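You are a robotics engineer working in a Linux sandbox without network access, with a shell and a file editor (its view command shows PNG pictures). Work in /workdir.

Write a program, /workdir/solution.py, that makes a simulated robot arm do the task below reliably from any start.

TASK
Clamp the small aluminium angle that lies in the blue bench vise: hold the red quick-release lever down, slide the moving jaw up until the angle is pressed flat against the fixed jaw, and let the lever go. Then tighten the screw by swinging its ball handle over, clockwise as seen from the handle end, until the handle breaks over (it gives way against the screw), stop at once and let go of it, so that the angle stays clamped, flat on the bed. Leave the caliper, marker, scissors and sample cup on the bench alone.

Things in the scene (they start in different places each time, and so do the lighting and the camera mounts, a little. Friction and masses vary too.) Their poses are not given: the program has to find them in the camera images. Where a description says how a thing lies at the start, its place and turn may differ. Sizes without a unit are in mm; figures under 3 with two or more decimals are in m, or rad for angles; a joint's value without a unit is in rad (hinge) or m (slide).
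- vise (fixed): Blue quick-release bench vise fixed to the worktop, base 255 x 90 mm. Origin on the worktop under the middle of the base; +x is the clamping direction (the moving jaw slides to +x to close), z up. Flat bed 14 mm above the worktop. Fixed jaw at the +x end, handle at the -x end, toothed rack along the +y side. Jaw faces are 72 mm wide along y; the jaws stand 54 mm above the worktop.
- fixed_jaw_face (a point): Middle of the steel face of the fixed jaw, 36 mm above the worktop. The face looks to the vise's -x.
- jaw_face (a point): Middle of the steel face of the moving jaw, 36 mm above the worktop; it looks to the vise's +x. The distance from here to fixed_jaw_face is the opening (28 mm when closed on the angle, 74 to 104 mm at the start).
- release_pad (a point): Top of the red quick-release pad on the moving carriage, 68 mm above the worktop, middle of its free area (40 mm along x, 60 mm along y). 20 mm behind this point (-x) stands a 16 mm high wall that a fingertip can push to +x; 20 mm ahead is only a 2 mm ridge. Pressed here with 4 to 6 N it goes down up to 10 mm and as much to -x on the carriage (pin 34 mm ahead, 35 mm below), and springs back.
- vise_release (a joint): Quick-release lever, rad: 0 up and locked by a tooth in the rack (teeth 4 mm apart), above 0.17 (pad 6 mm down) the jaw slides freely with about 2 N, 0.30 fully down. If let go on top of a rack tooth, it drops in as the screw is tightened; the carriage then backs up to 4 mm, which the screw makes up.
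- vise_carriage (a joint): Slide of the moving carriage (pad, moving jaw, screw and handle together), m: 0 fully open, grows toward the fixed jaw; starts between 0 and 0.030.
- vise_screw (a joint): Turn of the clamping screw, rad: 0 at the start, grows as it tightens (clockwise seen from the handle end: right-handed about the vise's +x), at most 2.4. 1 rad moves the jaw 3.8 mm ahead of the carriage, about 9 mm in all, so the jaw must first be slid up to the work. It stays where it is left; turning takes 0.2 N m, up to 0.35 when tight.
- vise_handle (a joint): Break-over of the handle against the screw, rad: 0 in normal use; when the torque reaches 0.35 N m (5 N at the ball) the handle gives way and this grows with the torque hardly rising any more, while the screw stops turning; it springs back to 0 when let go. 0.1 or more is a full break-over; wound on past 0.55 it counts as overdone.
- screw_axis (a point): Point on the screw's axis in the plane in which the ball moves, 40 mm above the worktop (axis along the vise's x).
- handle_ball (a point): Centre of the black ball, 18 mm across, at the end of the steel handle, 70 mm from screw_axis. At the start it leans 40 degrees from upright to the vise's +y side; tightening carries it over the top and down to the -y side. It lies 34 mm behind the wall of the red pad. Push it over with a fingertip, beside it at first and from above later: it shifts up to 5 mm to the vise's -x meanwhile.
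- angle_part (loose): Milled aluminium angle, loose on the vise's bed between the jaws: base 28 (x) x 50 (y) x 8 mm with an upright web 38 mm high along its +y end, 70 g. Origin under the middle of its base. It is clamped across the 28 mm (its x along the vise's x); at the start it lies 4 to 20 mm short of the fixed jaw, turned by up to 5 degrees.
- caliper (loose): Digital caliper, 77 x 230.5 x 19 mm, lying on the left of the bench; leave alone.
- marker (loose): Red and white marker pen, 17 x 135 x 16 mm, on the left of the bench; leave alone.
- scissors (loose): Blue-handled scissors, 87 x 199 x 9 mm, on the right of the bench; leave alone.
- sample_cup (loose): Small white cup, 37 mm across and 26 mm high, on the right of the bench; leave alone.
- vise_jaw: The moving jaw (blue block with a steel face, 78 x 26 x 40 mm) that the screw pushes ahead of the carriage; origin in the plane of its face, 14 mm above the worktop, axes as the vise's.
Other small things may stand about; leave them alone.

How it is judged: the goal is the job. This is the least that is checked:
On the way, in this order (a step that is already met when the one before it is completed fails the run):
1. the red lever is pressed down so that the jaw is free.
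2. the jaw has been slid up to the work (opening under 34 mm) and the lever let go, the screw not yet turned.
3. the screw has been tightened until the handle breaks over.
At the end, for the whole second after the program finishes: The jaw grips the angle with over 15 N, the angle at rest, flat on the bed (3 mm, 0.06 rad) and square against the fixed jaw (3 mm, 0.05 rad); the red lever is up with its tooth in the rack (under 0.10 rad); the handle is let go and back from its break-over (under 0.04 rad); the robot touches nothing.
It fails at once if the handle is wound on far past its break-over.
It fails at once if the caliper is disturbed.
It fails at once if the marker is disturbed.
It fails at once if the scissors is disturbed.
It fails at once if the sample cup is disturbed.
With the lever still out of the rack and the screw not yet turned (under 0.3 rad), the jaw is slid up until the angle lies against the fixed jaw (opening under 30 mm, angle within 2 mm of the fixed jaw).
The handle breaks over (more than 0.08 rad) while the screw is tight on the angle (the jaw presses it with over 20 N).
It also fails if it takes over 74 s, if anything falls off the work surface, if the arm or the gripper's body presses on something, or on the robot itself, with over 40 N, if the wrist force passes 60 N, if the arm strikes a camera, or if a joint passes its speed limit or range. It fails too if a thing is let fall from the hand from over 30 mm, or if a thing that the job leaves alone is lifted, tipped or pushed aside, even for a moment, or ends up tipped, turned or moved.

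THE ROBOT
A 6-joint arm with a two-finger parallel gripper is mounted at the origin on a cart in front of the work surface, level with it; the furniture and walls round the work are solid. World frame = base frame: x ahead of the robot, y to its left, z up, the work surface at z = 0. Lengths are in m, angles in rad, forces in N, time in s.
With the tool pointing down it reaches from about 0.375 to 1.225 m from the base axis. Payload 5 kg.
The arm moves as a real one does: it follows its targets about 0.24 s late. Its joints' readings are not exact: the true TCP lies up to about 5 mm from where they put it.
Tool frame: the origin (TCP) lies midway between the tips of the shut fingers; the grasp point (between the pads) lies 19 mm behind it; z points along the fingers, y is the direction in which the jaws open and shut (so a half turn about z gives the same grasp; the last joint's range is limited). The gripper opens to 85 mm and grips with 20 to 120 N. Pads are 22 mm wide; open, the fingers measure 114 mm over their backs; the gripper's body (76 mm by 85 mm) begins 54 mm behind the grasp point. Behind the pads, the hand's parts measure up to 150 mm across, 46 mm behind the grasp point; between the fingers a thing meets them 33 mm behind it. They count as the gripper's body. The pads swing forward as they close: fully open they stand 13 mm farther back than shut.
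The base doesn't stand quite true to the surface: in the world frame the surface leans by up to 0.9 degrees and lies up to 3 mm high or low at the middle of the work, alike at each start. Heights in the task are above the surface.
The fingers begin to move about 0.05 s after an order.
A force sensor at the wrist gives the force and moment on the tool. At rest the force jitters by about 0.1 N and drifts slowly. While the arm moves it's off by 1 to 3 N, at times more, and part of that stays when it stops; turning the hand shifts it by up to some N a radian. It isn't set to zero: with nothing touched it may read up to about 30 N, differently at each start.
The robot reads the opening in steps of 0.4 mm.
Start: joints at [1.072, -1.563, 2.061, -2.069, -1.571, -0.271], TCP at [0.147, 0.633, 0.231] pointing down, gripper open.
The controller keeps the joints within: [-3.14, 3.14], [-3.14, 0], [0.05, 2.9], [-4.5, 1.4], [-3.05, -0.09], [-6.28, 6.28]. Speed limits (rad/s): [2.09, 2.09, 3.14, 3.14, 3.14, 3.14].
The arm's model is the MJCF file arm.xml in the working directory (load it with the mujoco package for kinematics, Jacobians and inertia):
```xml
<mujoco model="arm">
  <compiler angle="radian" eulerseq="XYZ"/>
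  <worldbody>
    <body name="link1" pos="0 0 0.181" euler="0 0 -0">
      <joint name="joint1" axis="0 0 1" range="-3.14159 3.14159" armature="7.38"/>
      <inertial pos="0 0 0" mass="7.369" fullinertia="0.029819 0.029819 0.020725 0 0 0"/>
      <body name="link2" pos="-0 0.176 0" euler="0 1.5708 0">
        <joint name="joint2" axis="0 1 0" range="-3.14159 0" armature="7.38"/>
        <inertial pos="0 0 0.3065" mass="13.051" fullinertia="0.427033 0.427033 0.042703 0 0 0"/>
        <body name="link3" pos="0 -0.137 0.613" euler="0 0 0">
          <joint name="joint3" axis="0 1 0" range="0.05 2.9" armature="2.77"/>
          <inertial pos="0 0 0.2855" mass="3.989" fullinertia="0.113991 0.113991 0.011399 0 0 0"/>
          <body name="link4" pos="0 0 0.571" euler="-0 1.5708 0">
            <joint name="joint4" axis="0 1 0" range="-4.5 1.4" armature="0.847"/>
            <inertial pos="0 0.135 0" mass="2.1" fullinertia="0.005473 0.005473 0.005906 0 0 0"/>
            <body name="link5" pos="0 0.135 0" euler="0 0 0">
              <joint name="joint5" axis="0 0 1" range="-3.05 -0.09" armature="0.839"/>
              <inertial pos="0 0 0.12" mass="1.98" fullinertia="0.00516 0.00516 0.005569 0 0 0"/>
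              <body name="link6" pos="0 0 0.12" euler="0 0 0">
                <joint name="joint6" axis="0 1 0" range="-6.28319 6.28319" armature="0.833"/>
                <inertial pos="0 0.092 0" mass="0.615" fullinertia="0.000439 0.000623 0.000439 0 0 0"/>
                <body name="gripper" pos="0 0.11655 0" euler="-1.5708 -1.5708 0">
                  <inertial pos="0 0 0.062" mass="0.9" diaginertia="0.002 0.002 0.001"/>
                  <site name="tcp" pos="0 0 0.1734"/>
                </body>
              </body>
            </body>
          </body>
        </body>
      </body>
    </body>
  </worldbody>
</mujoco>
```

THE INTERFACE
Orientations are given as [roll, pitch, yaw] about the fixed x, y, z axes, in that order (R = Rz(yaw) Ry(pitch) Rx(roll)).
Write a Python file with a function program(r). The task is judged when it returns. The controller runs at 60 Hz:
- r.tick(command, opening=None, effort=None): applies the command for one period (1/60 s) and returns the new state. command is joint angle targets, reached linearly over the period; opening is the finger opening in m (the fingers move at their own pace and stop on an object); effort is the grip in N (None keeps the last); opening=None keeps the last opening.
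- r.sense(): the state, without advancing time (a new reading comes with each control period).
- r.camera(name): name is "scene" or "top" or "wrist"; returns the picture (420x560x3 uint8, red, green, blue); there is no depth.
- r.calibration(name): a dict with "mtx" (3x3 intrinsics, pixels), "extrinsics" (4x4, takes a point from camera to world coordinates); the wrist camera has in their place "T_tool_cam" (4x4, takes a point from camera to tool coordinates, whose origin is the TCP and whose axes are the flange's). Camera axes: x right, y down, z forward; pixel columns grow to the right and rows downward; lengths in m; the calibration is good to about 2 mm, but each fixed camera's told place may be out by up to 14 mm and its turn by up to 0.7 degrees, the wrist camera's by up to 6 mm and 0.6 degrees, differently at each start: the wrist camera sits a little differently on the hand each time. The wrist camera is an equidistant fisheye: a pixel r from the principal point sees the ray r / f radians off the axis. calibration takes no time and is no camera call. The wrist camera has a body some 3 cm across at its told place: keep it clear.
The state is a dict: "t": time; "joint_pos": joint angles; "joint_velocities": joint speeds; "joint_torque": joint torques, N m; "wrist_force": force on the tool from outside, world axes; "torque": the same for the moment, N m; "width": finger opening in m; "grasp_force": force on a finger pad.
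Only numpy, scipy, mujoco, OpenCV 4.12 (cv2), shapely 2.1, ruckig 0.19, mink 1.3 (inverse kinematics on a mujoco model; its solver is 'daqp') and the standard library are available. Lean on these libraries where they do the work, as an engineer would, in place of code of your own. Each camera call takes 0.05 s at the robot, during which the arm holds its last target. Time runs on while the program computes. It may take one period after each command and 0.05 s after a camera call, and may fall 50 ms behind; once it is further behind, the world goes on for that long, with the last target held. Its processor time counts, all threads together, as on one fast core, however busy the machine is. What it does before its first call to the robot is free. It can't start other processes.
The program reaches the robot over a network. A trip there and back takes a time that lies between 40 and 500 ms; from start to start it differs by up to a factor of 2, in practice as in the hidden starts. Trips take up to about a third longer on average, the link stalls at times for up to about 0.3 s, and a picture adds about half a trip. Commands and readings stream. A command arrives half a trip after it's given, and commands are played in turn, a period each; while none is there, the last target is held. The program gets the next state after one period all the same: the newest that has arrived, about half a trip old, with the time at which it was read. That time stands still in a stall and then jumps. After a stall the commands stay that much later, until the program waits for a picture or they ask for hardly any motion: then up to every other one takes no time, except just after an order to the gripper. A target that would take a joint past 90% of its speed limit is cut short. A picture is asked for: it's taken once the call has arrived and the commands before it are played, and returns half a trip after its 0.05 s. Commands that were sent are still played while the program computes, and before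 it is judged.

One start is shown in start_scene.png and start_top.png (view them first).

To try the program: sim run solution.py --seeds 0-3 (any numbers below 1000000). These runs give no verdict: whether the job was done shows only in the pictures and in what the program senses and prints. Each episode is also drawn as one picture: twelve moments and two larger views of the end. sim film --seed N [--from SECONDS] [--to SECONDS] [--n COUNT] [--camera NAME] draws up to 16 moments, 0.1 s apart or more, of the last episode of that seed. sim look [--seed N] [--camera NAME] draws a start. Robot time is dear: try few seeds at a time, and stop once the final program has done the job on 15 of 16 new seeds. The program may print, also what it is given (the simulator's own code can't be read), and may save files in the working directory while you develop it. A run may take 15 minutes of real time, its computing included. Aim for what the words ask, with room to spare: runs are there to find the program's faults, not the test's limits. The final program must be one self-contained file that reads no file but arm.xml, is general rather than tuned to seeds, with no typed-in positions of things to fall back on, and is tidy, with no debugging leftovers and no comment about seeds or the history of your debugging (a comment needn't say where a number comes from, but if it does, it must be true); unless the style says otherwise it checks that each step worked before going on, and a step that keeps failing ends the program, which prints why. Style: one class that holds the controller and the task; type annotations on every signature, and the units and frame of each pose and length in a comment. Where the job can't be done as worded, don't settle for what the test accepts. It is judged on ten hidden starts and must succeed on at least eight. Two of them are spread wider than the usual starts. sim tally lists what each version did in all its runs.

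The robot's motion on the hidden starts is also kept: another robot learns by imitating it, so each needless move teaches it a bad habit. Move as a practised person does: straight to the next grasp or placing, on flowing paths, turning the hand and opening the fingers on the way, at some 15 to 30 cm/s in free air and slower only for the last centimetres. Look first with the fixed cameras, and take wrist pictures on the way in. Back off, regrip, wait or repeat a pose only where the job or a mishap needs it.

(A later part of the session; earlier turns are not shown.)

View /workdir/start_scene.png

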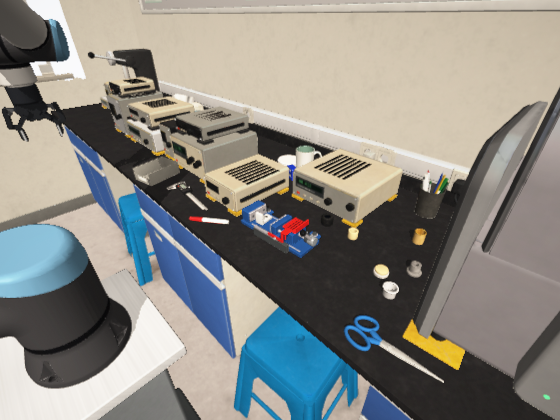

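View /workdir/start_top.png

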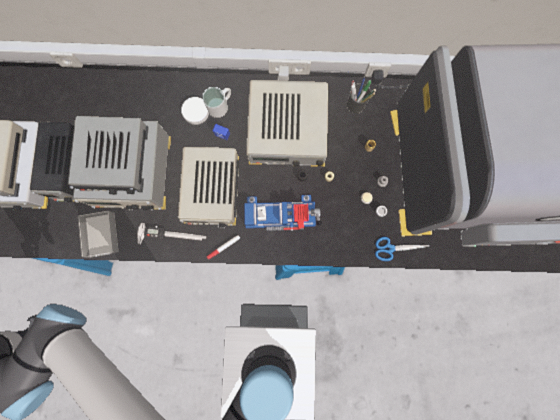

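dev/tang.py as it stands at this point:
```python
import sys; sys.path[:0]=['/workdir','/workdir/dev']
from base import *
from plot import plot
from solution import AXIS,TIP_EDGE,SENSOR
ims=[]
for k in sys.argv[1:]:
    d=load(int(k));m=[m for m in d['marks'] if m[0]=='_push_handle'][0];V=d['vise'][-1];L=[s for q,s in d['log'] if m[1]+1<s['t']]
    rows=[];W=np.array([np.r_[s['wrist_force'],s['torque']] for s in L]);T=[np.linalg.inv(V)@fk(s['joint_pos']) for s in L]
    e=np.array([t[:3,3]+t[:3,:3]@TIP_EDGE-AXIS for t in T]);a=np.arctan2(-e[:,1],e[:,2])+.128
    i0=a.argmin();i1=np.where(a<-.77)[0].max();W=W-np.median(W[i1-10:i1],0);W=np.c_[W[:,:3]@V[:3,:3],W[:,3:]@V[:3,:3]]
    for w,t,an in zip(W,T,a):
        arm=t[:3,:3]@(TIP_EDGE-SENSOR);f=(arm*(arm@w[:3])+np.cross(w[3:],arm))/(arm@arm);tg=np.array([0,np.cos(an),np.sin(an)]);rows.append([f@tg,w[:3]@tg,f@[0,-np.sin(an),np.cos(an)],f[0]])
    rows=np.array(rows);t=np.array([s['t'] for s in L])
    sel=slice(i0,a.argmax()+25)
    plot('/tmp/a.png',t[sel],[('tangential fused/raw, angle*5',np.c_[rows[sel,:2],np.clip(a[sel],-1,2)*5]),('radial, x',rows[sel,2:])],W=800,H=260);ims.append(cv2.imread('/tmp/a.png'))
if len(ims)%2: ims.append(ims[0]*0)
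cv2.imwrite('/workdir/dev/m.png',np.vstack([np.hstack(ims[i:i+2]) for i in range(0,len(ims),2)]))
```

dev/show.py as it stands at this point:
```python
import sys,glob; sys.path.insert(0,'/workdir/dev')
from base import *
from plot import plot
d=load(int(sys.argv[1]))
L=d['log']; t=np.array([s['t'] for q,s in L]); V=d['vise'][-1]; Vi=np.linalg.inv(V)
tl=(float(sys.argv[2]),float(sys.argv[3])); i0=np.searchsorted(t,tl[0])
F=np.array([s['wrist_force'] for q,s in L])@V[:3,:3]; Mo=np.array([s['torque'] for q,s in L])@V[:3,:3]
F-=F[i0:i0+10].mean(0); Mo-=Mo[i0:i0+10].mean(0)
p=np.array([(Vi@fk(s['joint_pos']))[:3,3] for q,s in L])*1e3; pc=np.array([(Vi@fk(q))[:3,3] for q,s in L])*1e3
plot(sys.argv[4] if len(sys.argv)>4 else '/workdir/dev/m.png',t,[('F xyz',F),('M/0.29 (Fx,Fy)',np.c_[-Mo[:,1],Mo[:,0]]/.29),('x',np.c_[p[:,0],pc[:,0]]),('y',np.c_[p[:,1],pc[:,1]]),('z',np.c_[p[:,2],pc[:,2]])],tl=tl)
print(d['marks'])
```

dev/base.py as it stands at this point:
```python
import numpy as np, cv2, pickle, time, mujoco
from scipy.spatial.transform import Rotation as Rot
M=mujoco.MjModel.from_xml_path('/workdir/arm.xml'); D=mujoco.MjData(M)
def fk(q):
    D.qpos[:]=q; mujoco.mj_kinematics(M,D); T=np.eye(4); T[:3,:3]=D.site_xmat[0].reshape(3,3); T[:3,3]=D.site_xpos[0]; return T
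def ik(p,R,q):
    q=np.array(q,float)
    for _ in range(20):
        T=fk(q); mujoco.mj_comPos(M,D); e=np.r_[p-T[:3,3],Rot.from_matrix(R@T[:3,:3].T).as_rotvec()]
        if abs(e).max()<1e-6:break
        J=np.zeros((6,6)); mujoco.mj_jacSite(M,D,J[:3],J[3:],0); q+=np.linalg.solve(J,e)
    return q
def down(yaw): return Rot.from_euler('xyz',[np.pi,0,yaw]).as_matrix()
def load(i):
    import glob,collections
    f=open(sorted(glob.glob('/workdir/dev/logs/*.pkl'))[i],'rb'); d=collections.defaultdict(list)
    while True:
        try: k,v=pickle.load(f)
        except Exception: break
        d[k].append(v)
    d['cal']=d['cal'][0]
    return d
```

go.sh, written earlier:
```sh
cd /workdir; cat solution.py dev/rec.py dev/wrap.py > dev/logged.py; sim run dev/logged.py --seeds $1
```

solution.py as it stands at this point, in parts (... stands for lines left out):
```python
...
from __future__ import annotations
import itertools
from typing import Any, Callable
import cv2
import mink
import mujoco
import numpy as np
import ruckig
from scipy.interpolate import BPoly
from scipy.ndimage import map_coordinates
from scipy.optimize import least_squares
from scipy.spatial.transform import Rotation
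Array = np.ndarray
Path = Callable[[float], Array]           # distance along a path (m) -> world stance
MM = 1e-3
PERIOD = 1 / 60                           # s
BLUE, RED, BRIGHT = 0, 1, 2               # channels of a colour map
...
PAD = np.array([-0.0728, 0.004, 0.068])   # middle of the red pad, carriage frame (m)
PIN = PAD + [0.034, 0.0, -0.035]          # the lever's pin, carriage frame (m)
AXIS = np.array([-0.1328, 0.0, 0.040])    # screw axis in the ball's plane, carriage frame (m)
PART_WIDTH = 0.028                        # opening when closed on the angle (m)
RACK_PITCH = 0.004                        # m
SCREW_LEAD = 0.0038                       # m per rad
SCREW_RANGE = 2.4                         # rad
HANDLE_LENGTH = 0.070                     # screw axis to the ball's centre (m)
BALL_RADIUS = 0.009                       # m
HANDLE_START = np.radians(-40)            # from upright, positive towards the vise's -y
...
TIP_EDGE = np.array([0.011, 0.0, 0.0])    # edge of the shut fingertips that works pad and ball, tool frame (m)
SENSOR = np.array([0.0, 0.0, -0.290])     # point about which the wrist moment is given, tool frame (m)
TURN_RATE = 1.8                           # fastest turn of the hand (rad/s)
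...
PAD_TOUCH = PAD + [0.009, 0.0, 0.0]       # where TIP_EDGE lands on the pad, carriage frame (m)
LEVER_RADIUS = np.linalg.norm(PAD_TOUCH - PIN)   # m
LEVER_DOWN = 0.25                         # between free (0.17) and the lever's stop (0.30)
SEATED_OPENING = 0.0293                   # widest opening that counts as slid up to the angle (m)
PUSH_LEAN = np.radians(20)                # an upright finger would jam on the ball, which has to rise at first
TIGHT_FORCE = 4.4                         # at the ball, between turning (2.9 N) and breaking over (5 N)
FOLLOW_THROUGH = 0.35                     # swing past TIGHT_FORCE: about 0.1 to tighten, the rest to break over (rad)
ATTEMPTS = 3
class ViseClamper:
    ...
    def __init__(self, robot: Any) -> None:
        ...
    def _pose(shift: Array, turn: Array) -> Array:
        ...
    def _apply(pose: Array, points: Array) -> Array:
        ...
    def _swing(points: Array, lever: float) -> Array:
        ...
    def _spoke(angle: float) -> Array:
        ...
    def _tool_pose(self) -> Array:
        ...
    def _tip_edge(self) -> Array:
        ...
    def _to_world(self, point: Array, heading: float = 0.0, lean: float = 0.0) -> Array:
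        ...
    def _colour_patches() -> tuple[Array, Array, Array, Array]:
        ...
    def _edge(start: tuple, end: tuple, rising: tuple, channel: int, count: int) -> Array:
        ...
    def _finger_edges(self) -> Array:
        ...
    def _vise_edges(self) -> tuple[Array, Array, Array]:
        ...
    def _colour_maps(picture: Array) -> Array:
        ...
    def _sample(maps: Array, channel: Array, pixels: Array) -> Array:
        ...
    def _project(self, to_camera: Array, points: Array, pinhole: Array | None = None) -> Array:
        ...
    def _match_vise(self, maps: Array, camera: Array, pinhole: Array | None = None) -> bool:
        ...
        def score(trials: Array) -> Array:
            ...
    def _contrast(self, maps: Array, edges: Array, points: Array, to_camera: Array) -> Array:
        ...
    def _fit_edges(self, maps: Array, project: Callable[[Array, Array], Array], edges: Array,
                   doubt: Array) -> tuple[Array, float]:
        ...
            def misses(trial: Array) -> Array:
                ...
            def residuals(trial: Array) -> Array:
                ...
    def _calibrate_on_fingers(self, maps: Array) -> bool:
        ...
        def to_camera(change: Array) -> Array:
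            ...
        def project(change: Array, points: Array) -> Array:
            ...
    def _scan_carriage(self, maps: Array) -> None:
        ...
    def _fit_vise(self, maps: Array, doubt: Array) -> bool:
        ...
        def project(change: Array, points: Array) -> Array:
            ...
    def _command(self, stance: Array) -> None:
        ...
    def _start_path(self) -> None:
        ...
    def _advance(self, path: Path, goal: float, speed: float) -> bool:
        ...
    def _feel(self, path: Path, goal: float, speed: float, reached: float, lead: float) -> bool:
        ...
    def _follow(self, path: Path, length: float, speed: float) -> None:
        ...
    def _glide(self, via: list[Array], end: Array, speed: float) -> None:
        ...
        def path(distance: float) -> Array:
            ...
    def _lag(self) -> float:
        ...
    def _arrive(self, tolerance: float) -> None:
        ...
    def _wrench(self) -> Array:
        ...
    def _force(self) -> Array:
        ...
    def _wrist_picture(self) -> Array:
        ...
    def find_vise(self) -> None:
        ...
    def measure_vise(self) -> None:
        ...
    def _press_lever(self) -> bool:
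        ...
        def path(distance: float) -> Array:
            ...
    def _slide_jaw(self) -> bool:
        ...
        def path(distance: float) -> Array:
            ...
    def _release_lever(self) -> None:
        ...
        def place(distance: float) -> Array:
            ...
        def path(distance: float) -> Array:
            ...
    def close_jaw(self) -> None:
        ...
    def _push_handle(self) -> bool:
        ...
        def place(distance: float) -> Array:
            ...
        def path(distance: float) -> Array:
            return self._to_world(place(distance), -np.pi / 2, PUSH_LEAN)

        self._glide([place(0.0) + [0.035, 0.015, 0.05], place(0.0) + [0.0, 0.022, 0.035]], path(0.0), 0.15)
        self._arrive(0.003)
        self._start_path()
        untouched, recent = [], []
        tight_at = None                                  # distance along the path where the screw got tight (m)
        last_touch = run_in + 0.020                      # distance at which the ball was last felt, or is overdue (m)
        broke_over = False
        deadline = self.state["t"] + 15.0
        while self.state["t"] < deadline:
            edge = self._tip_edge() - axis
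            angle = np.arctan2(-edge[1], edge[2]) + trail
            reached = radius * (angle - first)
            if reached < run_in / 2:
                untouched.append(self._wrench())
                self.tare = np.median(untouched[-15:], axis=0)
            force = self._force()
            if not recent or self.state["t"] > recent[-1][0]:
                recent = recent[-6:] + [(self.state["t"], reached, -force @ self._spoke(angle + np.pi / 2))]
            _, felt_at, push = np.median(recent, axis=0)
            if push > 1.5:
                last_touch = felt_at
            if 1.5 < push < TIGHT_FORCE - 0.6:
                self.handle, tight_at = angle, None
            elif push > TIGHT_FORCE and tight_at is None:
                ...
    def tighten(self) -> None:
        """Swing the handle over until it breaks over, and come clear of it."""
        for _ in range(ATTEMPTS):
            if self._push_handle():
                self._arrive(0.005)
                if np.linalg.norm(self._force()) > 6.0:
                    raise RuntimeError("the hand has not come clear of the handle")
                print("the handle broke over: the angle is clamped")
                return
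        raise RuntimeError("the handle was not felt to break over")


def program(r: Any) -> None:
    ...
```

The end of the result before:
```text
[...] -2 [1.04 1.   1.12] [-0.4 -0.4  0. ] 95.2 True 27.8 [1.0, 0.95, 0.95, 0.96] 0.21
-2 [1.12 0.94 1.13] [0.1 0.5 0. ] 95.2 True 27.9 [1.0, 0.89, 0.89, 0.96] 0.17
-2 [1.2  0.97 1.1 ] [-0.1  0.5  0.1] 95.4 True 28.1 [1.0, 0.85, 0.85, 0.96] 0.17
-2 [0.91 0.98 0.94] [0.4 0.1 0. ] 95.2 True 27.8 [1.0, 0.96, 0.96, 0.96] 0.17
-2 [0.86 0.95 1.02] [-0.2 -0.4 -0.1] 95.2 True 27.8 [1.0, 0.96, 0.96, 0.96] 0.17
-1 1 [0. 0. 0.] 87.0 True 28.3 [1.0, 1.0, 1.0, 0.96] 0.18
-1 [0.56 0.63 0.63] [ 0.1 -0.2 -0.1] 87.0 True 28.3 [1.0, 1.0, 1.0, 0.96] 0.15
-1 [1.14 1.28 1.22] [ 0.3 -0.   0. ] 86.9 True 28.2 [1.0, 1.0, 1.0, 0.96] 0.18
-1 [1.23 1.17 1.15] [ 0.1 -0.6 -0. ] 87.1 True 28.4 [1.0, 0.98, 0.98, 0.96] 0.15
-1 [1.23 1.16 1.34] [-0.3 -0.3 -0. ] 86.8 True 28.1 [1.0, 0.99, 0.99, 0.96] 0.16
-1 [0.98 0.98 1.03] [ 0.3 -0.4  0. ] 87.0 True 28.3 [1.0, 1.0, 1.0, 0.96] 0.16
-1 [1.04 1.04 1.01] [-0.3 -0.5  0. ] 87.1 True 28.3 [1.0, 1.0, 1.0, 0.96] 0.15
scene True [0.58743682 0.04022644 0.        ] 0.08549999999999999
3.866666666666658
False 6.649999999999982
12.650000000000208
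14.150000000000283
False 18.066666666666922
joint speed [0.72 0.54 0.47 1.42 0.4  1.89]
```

```bash
cd /workdir; python - <<'E'
s=open('solution.py').read()
o='''            if 1.5 < push < TIGHT_FORCE - 0.6:
                self.handle, tight_at = angle, None
'''
n='''            if 1.5 < push < TIGHT_FORCE - 0.6 and (tight_at is None or felt_at < tight_at + 0.007):
                self.handle, tight_at = angle, None      # still turning freely; any earlier peak was only a bump
'''
assert o in s; s=s.replace(o,n)
s=s.replace('print("the handle broke over: the angle is clamped")','print(f"screw tight after {self.handle - HANDLE_START:.2f} rad, handle broke over and is let go")')
open('solution.py','w').write(s)
E
cat > dev/fault.py <<'E'

_n=dict(s=0,h=0); _sj=ViseClamper._slide_jaw; _ph=ViseClamper._push_handle; _fo=ViseClamper._force
def _a(self):
    _n['s']+=1
    if _n['s']>1: return _sj(self)
    st=self.stance; self._follow(lambda d: st+d*np.r_[self.vise[:3,0],0,0],self.opening-.028-.007,.07); self._arrive(.001); return False
def _b(self):
    _n['h']+=1; return _ph(self)
def _c(self):
    return _fo(self)+(30 if _n['h']==1 and self.handle>-.45 else 0)
ViseClamper._slide_jaw=_a; ViseClamper._push_handle=_b; ViseClamper._force=_c
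E
cat solution.py dev/fault.py dev/rec.py dev/wrap.py > dev/faulty.py; sim run dev/faulty.py --seeds 3-3;  bash dev/go.sh 4-6; python dev/final.py 4; python dev/tang.py -3 -2 -1; python dev/show.py -4 4.4 30 dev/m3.png >/dev/null
```

View /workdir/dev/m.png

View /workdir/dev/m3.png

```text
seed 3: ran (26.12 s, 0.07 s of it while the program computed)
  peaks (forces smoothed over 0.04 s; joint_speed as a share of its limit): {'wrist_N': 16.32, 'joint_speed': 0.47}
  printed:
    /workdir/dev/logs/1799215882535.pkl
      _match_vise 0.0 1.0 
      _calibrate_on_fingers 4.3 1.0 [-0.4 -1.8  1.5]
      _match_vise 4.3 1.0 
      _fit_vise 4.3 1.0 (array([478.2,  10.1,   5.1]), array([-0.1 , -0.14, 92.32]), 102.3, 'dz', 5.07)
      _fit_vise 4.3 1.0 (array([478.2,  10.1,   5.2]), array([-0.1 , -0.18, 92.33]), 102.2, 'dz', 0.09)
      _press_lever 6.76 1.0 (array([478.2,  10.1,   5. ]), array([-0.1 , -0.18, 92.33]), 102.2, 'dz', 0.0)
      _slide_jaw 8.54 0.0 
      _fit_vise 10.27 1.0 (array([478. ,  10.6,   6.1]), array([-9.000e-02, -2.400e-01,  9.236e+01]), 36.1, 'dz', 1.11)
    jaw slid to an opening of 36.1 mm
      _press_lever 12.14 1.0 (array([478. ,  10.6,   5.1]), array([-9.000e-02, -2.400e-01,  9.236e+01]), 36.1, 'dz', 0.0)
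      _slide_jaw 13.53 1.0 
      _fit_vise 15.23 1.0 (array([478. ,  10.5,   5.3]), array([-8.000e-02, -2.600e-01,  9.236e+01]), 27.8, 'dz', 0.15)
    jaw slid to an opening of 27.8 mm
      _push_handle 18.9 0.0 
      _push_handle 23.71 1.0 
    screw tight after 0.81 rad, handle broke over and is let go
seed 3 drawn, picture: /workdir/pics/film_11_3.png
1 run
seed 4: ran (17.72 s, 0.07 s of it while the program computed)
  peaks (forces smoothed over 0.04 s; joint_speed as a share of its limit): {'wrist_N': 17.97, 'joint_speed': 0.5}
  printed:
    /workdir/dev/logs/1799215923701.pkl
      _match_vise 0.0 1.0 
      _calibrate_on_fingers 4.45 1.0 [-0.8 -1.7 -1.5]
      _match_vise 4.45 1.0 
      _fit_vise 4.45 1.0 (array([555.8, -18.1,   1.4]), array([-0.24, -0.33, 78.23]), 86.3, 'dz', 1.4)
      _fit_vise 4.45 1.0 (array([555.8, -18.1,   1.4]), array([-0.27, -0.35, 78.24]), 86.3, 'dz', 0.02)
      _press_lever 6.58 1.0 (array([555.8, -18.1,   5.1]), array([-0.27, -0.35, 78.24]), 86.3, 'dz', 0.0)
      _slide_jaw 8.09 1.0 
      _fit_vise 9.72 1.0 (array([555.7, -18. ,   5.6]), array([-0.28, -0.3 , 78.24]), 28.0, 'dz', 0.45)
    jaw slid to an opening of 28.0 mm
      _push_handle 15.41 1.0 
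    screw tight after 0.79 rad, handle broke over and is let go
seed 5: ran (18.48 s, 0.07 s of it while the program computed)
  peaks (forces smoothed over 0.04 s; joint_speed as a share of its limit): {'wrist_N': 17.91, 'joint_speed': 0.46}
  printed:
    /workdir/dev/logs/1799215923828.pkl
      _match_vise 0.0 1.0 
      _calibrate_on_fingers 4.36 1.0 [-4.  -2.7 -0. ]
      _match_vise 4.36 1.0 
      _fit_vise 4.36 1.0 (array([470.9, -17.8,   2. ]), array([-0.28, -0.35, 83.59]), 103.0, 'dz', 2.01)
      _fit_vise 4.36 1.0 (array([470.9, -17.7,   2. ]), array([-0.3 , -0.38, 83.6 ]), 103.0, 'dz', 0.03)
      _press_lever 6.58 1.0 (array([470.9, -17.7,   5.2]), array([-0.3 , -0.38, 83.6 ]), 103.0, 'dz', 0.0)
      _slide_jaw 8.43 1.0 
      _fit_vise 10.13 1.0 (array([470.4, -17.4,   5.4]), array([-0.37, -0.35, 83.58]), 28.1, 'dz', 0.23)
    jaw slid to an opening of 28.1 mm
      _push_handle 16.0 1.0 
    screw tight after 0.83 rad, handle broke over and is let go
seed 6: ran (19.01 s, 0.09 s of it while the program computed)
  peaks (forces smoothed over 0.04 s; joint_speed as a share of its limit): {'wrist_N': 15.28, 'joint_speed': 0.47}
  printed:
    /workdir/dev/logs/1799215924031.pkl
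      _match_vise 0.0 1.0 
      _calibrate_on_fingers 4.53 1.0 [ 0.  -3.4  3.9]
      _match_vise 4.53 1.0 
      _fit_vise 4.53 1.0 (array([477.3, -60.7,   3.6]), array([-0.13, -0.  , 86.45]), 75.2, 'dz', 3.57)
      _fit_vise 4.53 1.0 (array([477.3, -60.7,   3.6]), array([-0.14, -0.  , 86.45]), 75.2, 'dz', 0.0)
      _press_lever 6.95 1.0 (array([477.3, -60.7,   4. ]), array([-0.14, -0.  , 86.45]), 75.2, 'dz', 0.0)
      _slide_jaw 8.76 1.0 
      _fit_vise 10.46 1.0 (array([477.1, -60.2,   5.1]), array([-1.200e-01, -2.000e-02,  8.649e+01]), 28.2, 'dz', 1.11)
    jaw slid to an opening of 28.2 mm
      _push_handle 16.64 1.0 
    screw tight after 0.83 rad, handle broke over and is let go
seed 4 drawn, picture: /workdir/pics/film_14_4.png
seed 5 drawn, picture: /workdir/pics/film_14_5.png
seed 6 drawn, picture: /workdir/pics/film_14_6.png
3 run
Traceback (most recent call last):
  File "/workdir/dev/final.py", line 11, in <module>
    o=np.array([0,-np.sin(a),np.cos(a)]);b=C._apply(T,np.array([x,0,.04])+.07*o);u=C._project(b,K,True);r=.009/np.linalg.norm(b)*K[0,0]
                                                                                   ~~~~~~~~~~^^^^^^^^^^
  File "/workdir/solution.py", line 203, in _project
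    points = self._apply(to_camera, points)
             ^^^^^^^^^^^
AttributeError: 'numpy.ndarray' object has no attribute '_apply'
```

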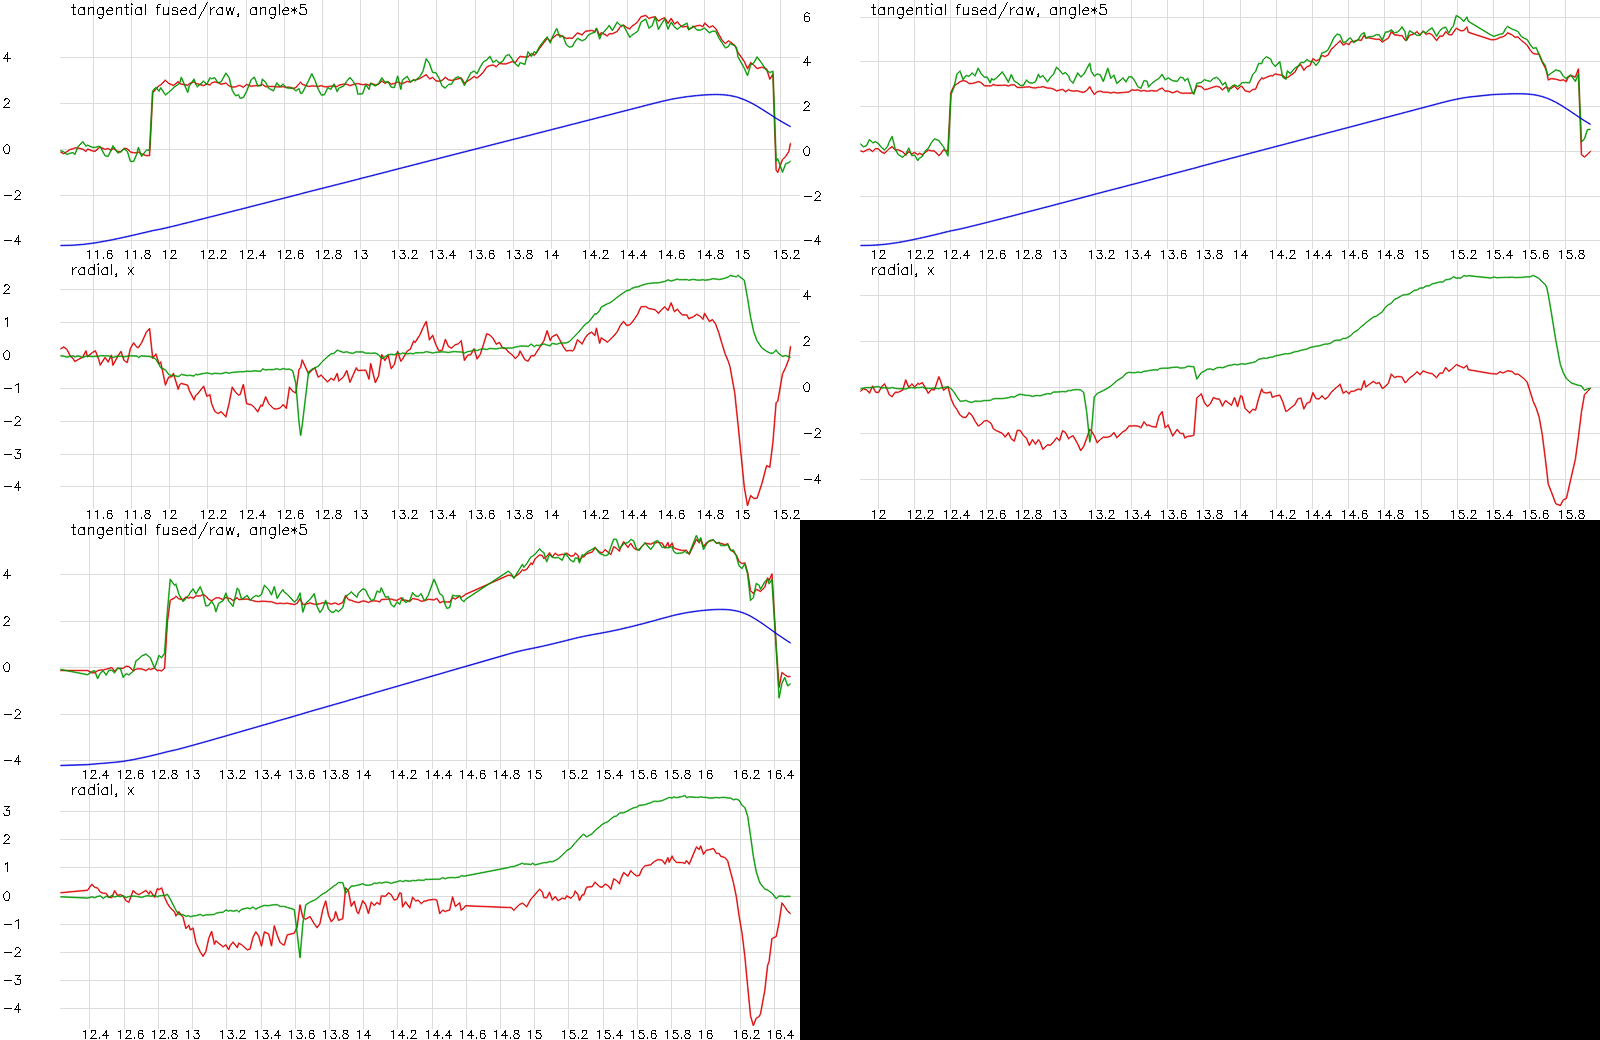

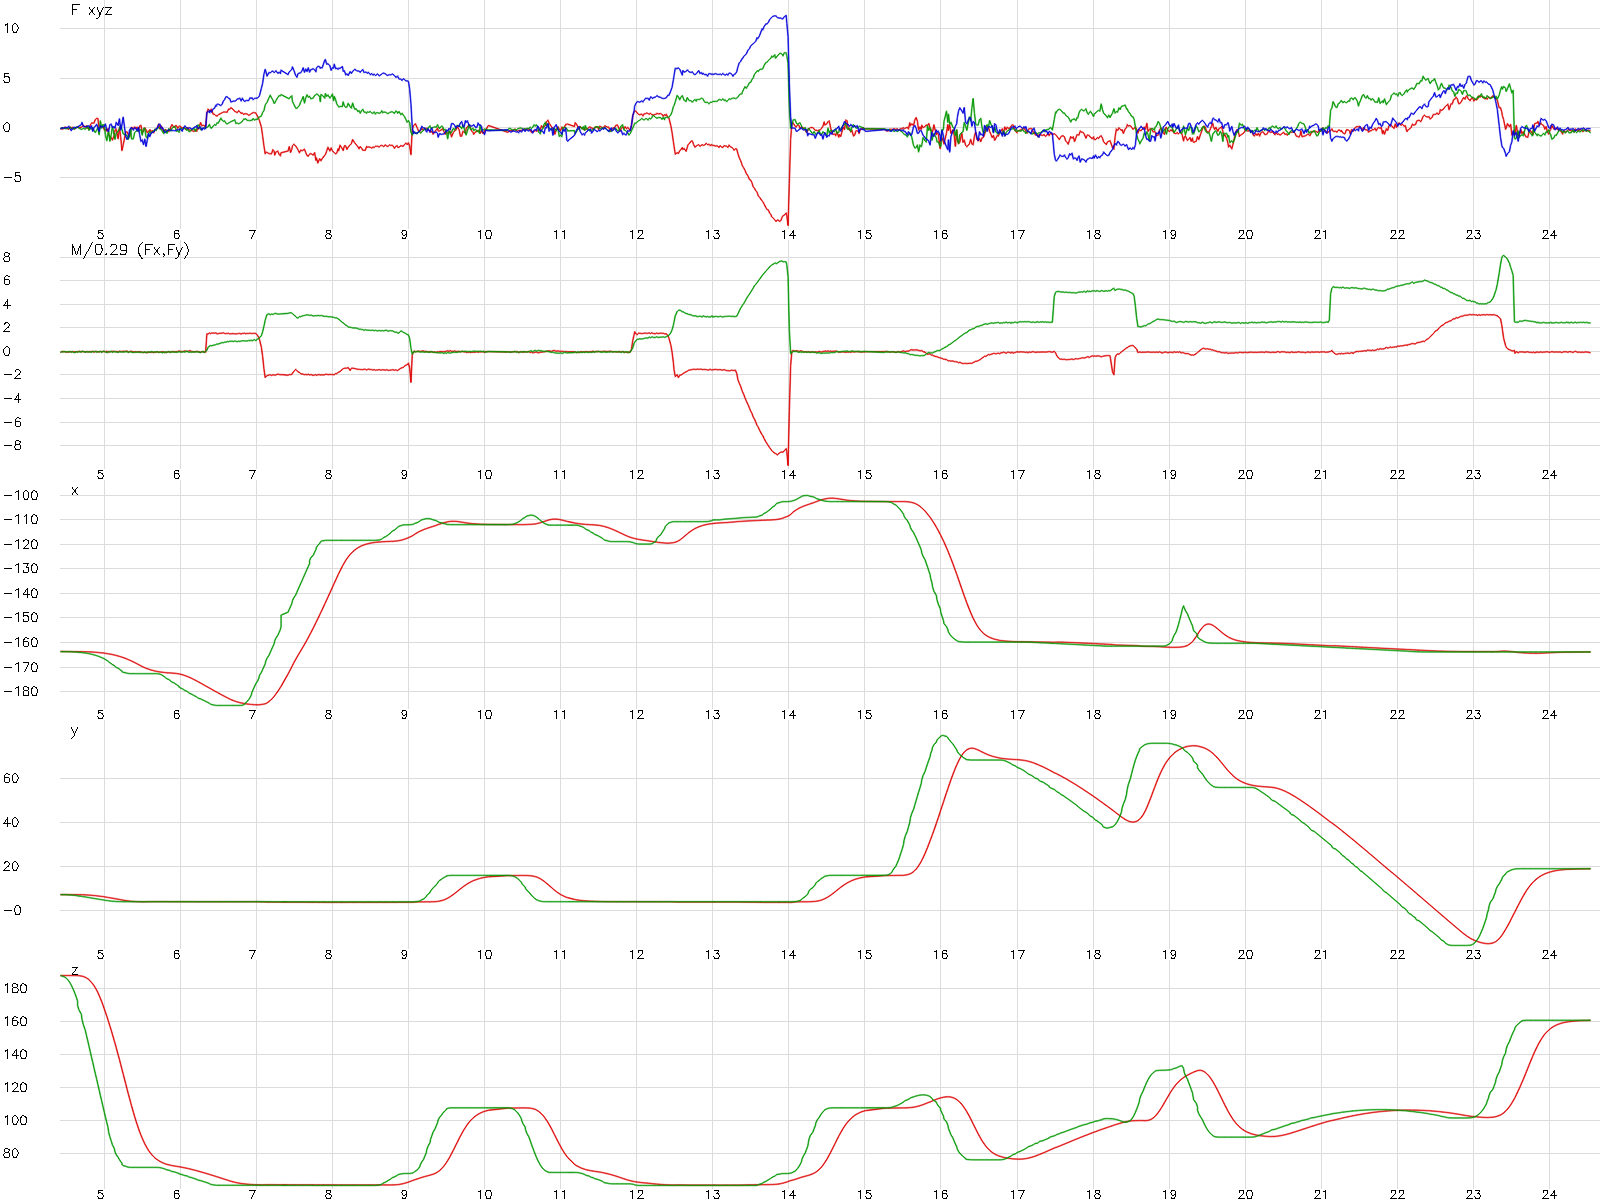

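```bash
cd /workdir; sed -i 's/u=C._project(b,K,True)/u=cc._project(np.eye(4),b)/; s/^    # rest angle.*/    cc=C.__new__(C);cc.wrist_mtx=K/' dev/final.py; python dev/final.py 4; cat > dev/t5.py <<'E'
import os,sys; sys.path[:0]=['/workdir','/workdir/dev']; os.chdir('/workdir')
from solution import *
from base import load,fk
out=[]
for k in range(-7,0):
    d=load(k);P=d['pics']
    class R:
        def sense(s): return P[1][2]
        def calibration(s,n): return d['cal'][n]
    c=ViseClamper(R());c._calibrate_on_fingers(c._colour_maps(P[1][1]));e=c._finger_edges()
    print(k,P[1][2]['width'],((c.camera_mount-d['mount'][[m[0] for m in d['marks']].index('_press_lever')])[:3,3]*1e3).round(1))
    im=cv2.resize((255*(P[1][1]/255)**.7).astype('u1'),None,fx=5,fy=5,interpolation=cv2.INTER_CUBIC)
    for u in c._project(np.linalg.inv(c.camera_mount),e[:,:3]): cv2.circle(im,tuple(((u+.5)*5-.5).round().astype(int)),2,(0,255,0),-1)
    out.append(np.hstack([im[1250:1750,500:950],im[1250:1750,1750:2200]])[...,::-1])
out.append(out[0]*0)
cv2.imwrite('dev/m.png',np.vstack([np.hstack(out[i:i+2]) for i in range(0,8,2)]))
E
python dev/t5.py
```

View /workdir/dev/m.png

```text
-4 rest 0.21 max 0.50 break-over 0.29 x -0.164 score 0.50 t 24.0
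-3 rest 0.21 max 0.48 break-over 0.27 x -0.164 score 0.47 t 15.7
-2 rest 0.23 max 0.52 break-over 0.29 x -0.164 score 0.50 t 16.4
-1 rest 0.21 max 0.50 break-over 0.29 x -0.164 score 0.50 t 16.9
-7 0.0852 [ 0.  -0.   0.1]
-6 0.0852 [ 0.  -0.   0.6]
-5 0.0852 [-0.   0.   0.3]
-4 0.0852 [-0.   0.  -0.1]
-3 0.0852 [-0.   0.   3.7]
-2 0.0852 [-0.   0.   3.2]
-1 0.0852 [ 0.  -0.   0.4]
```

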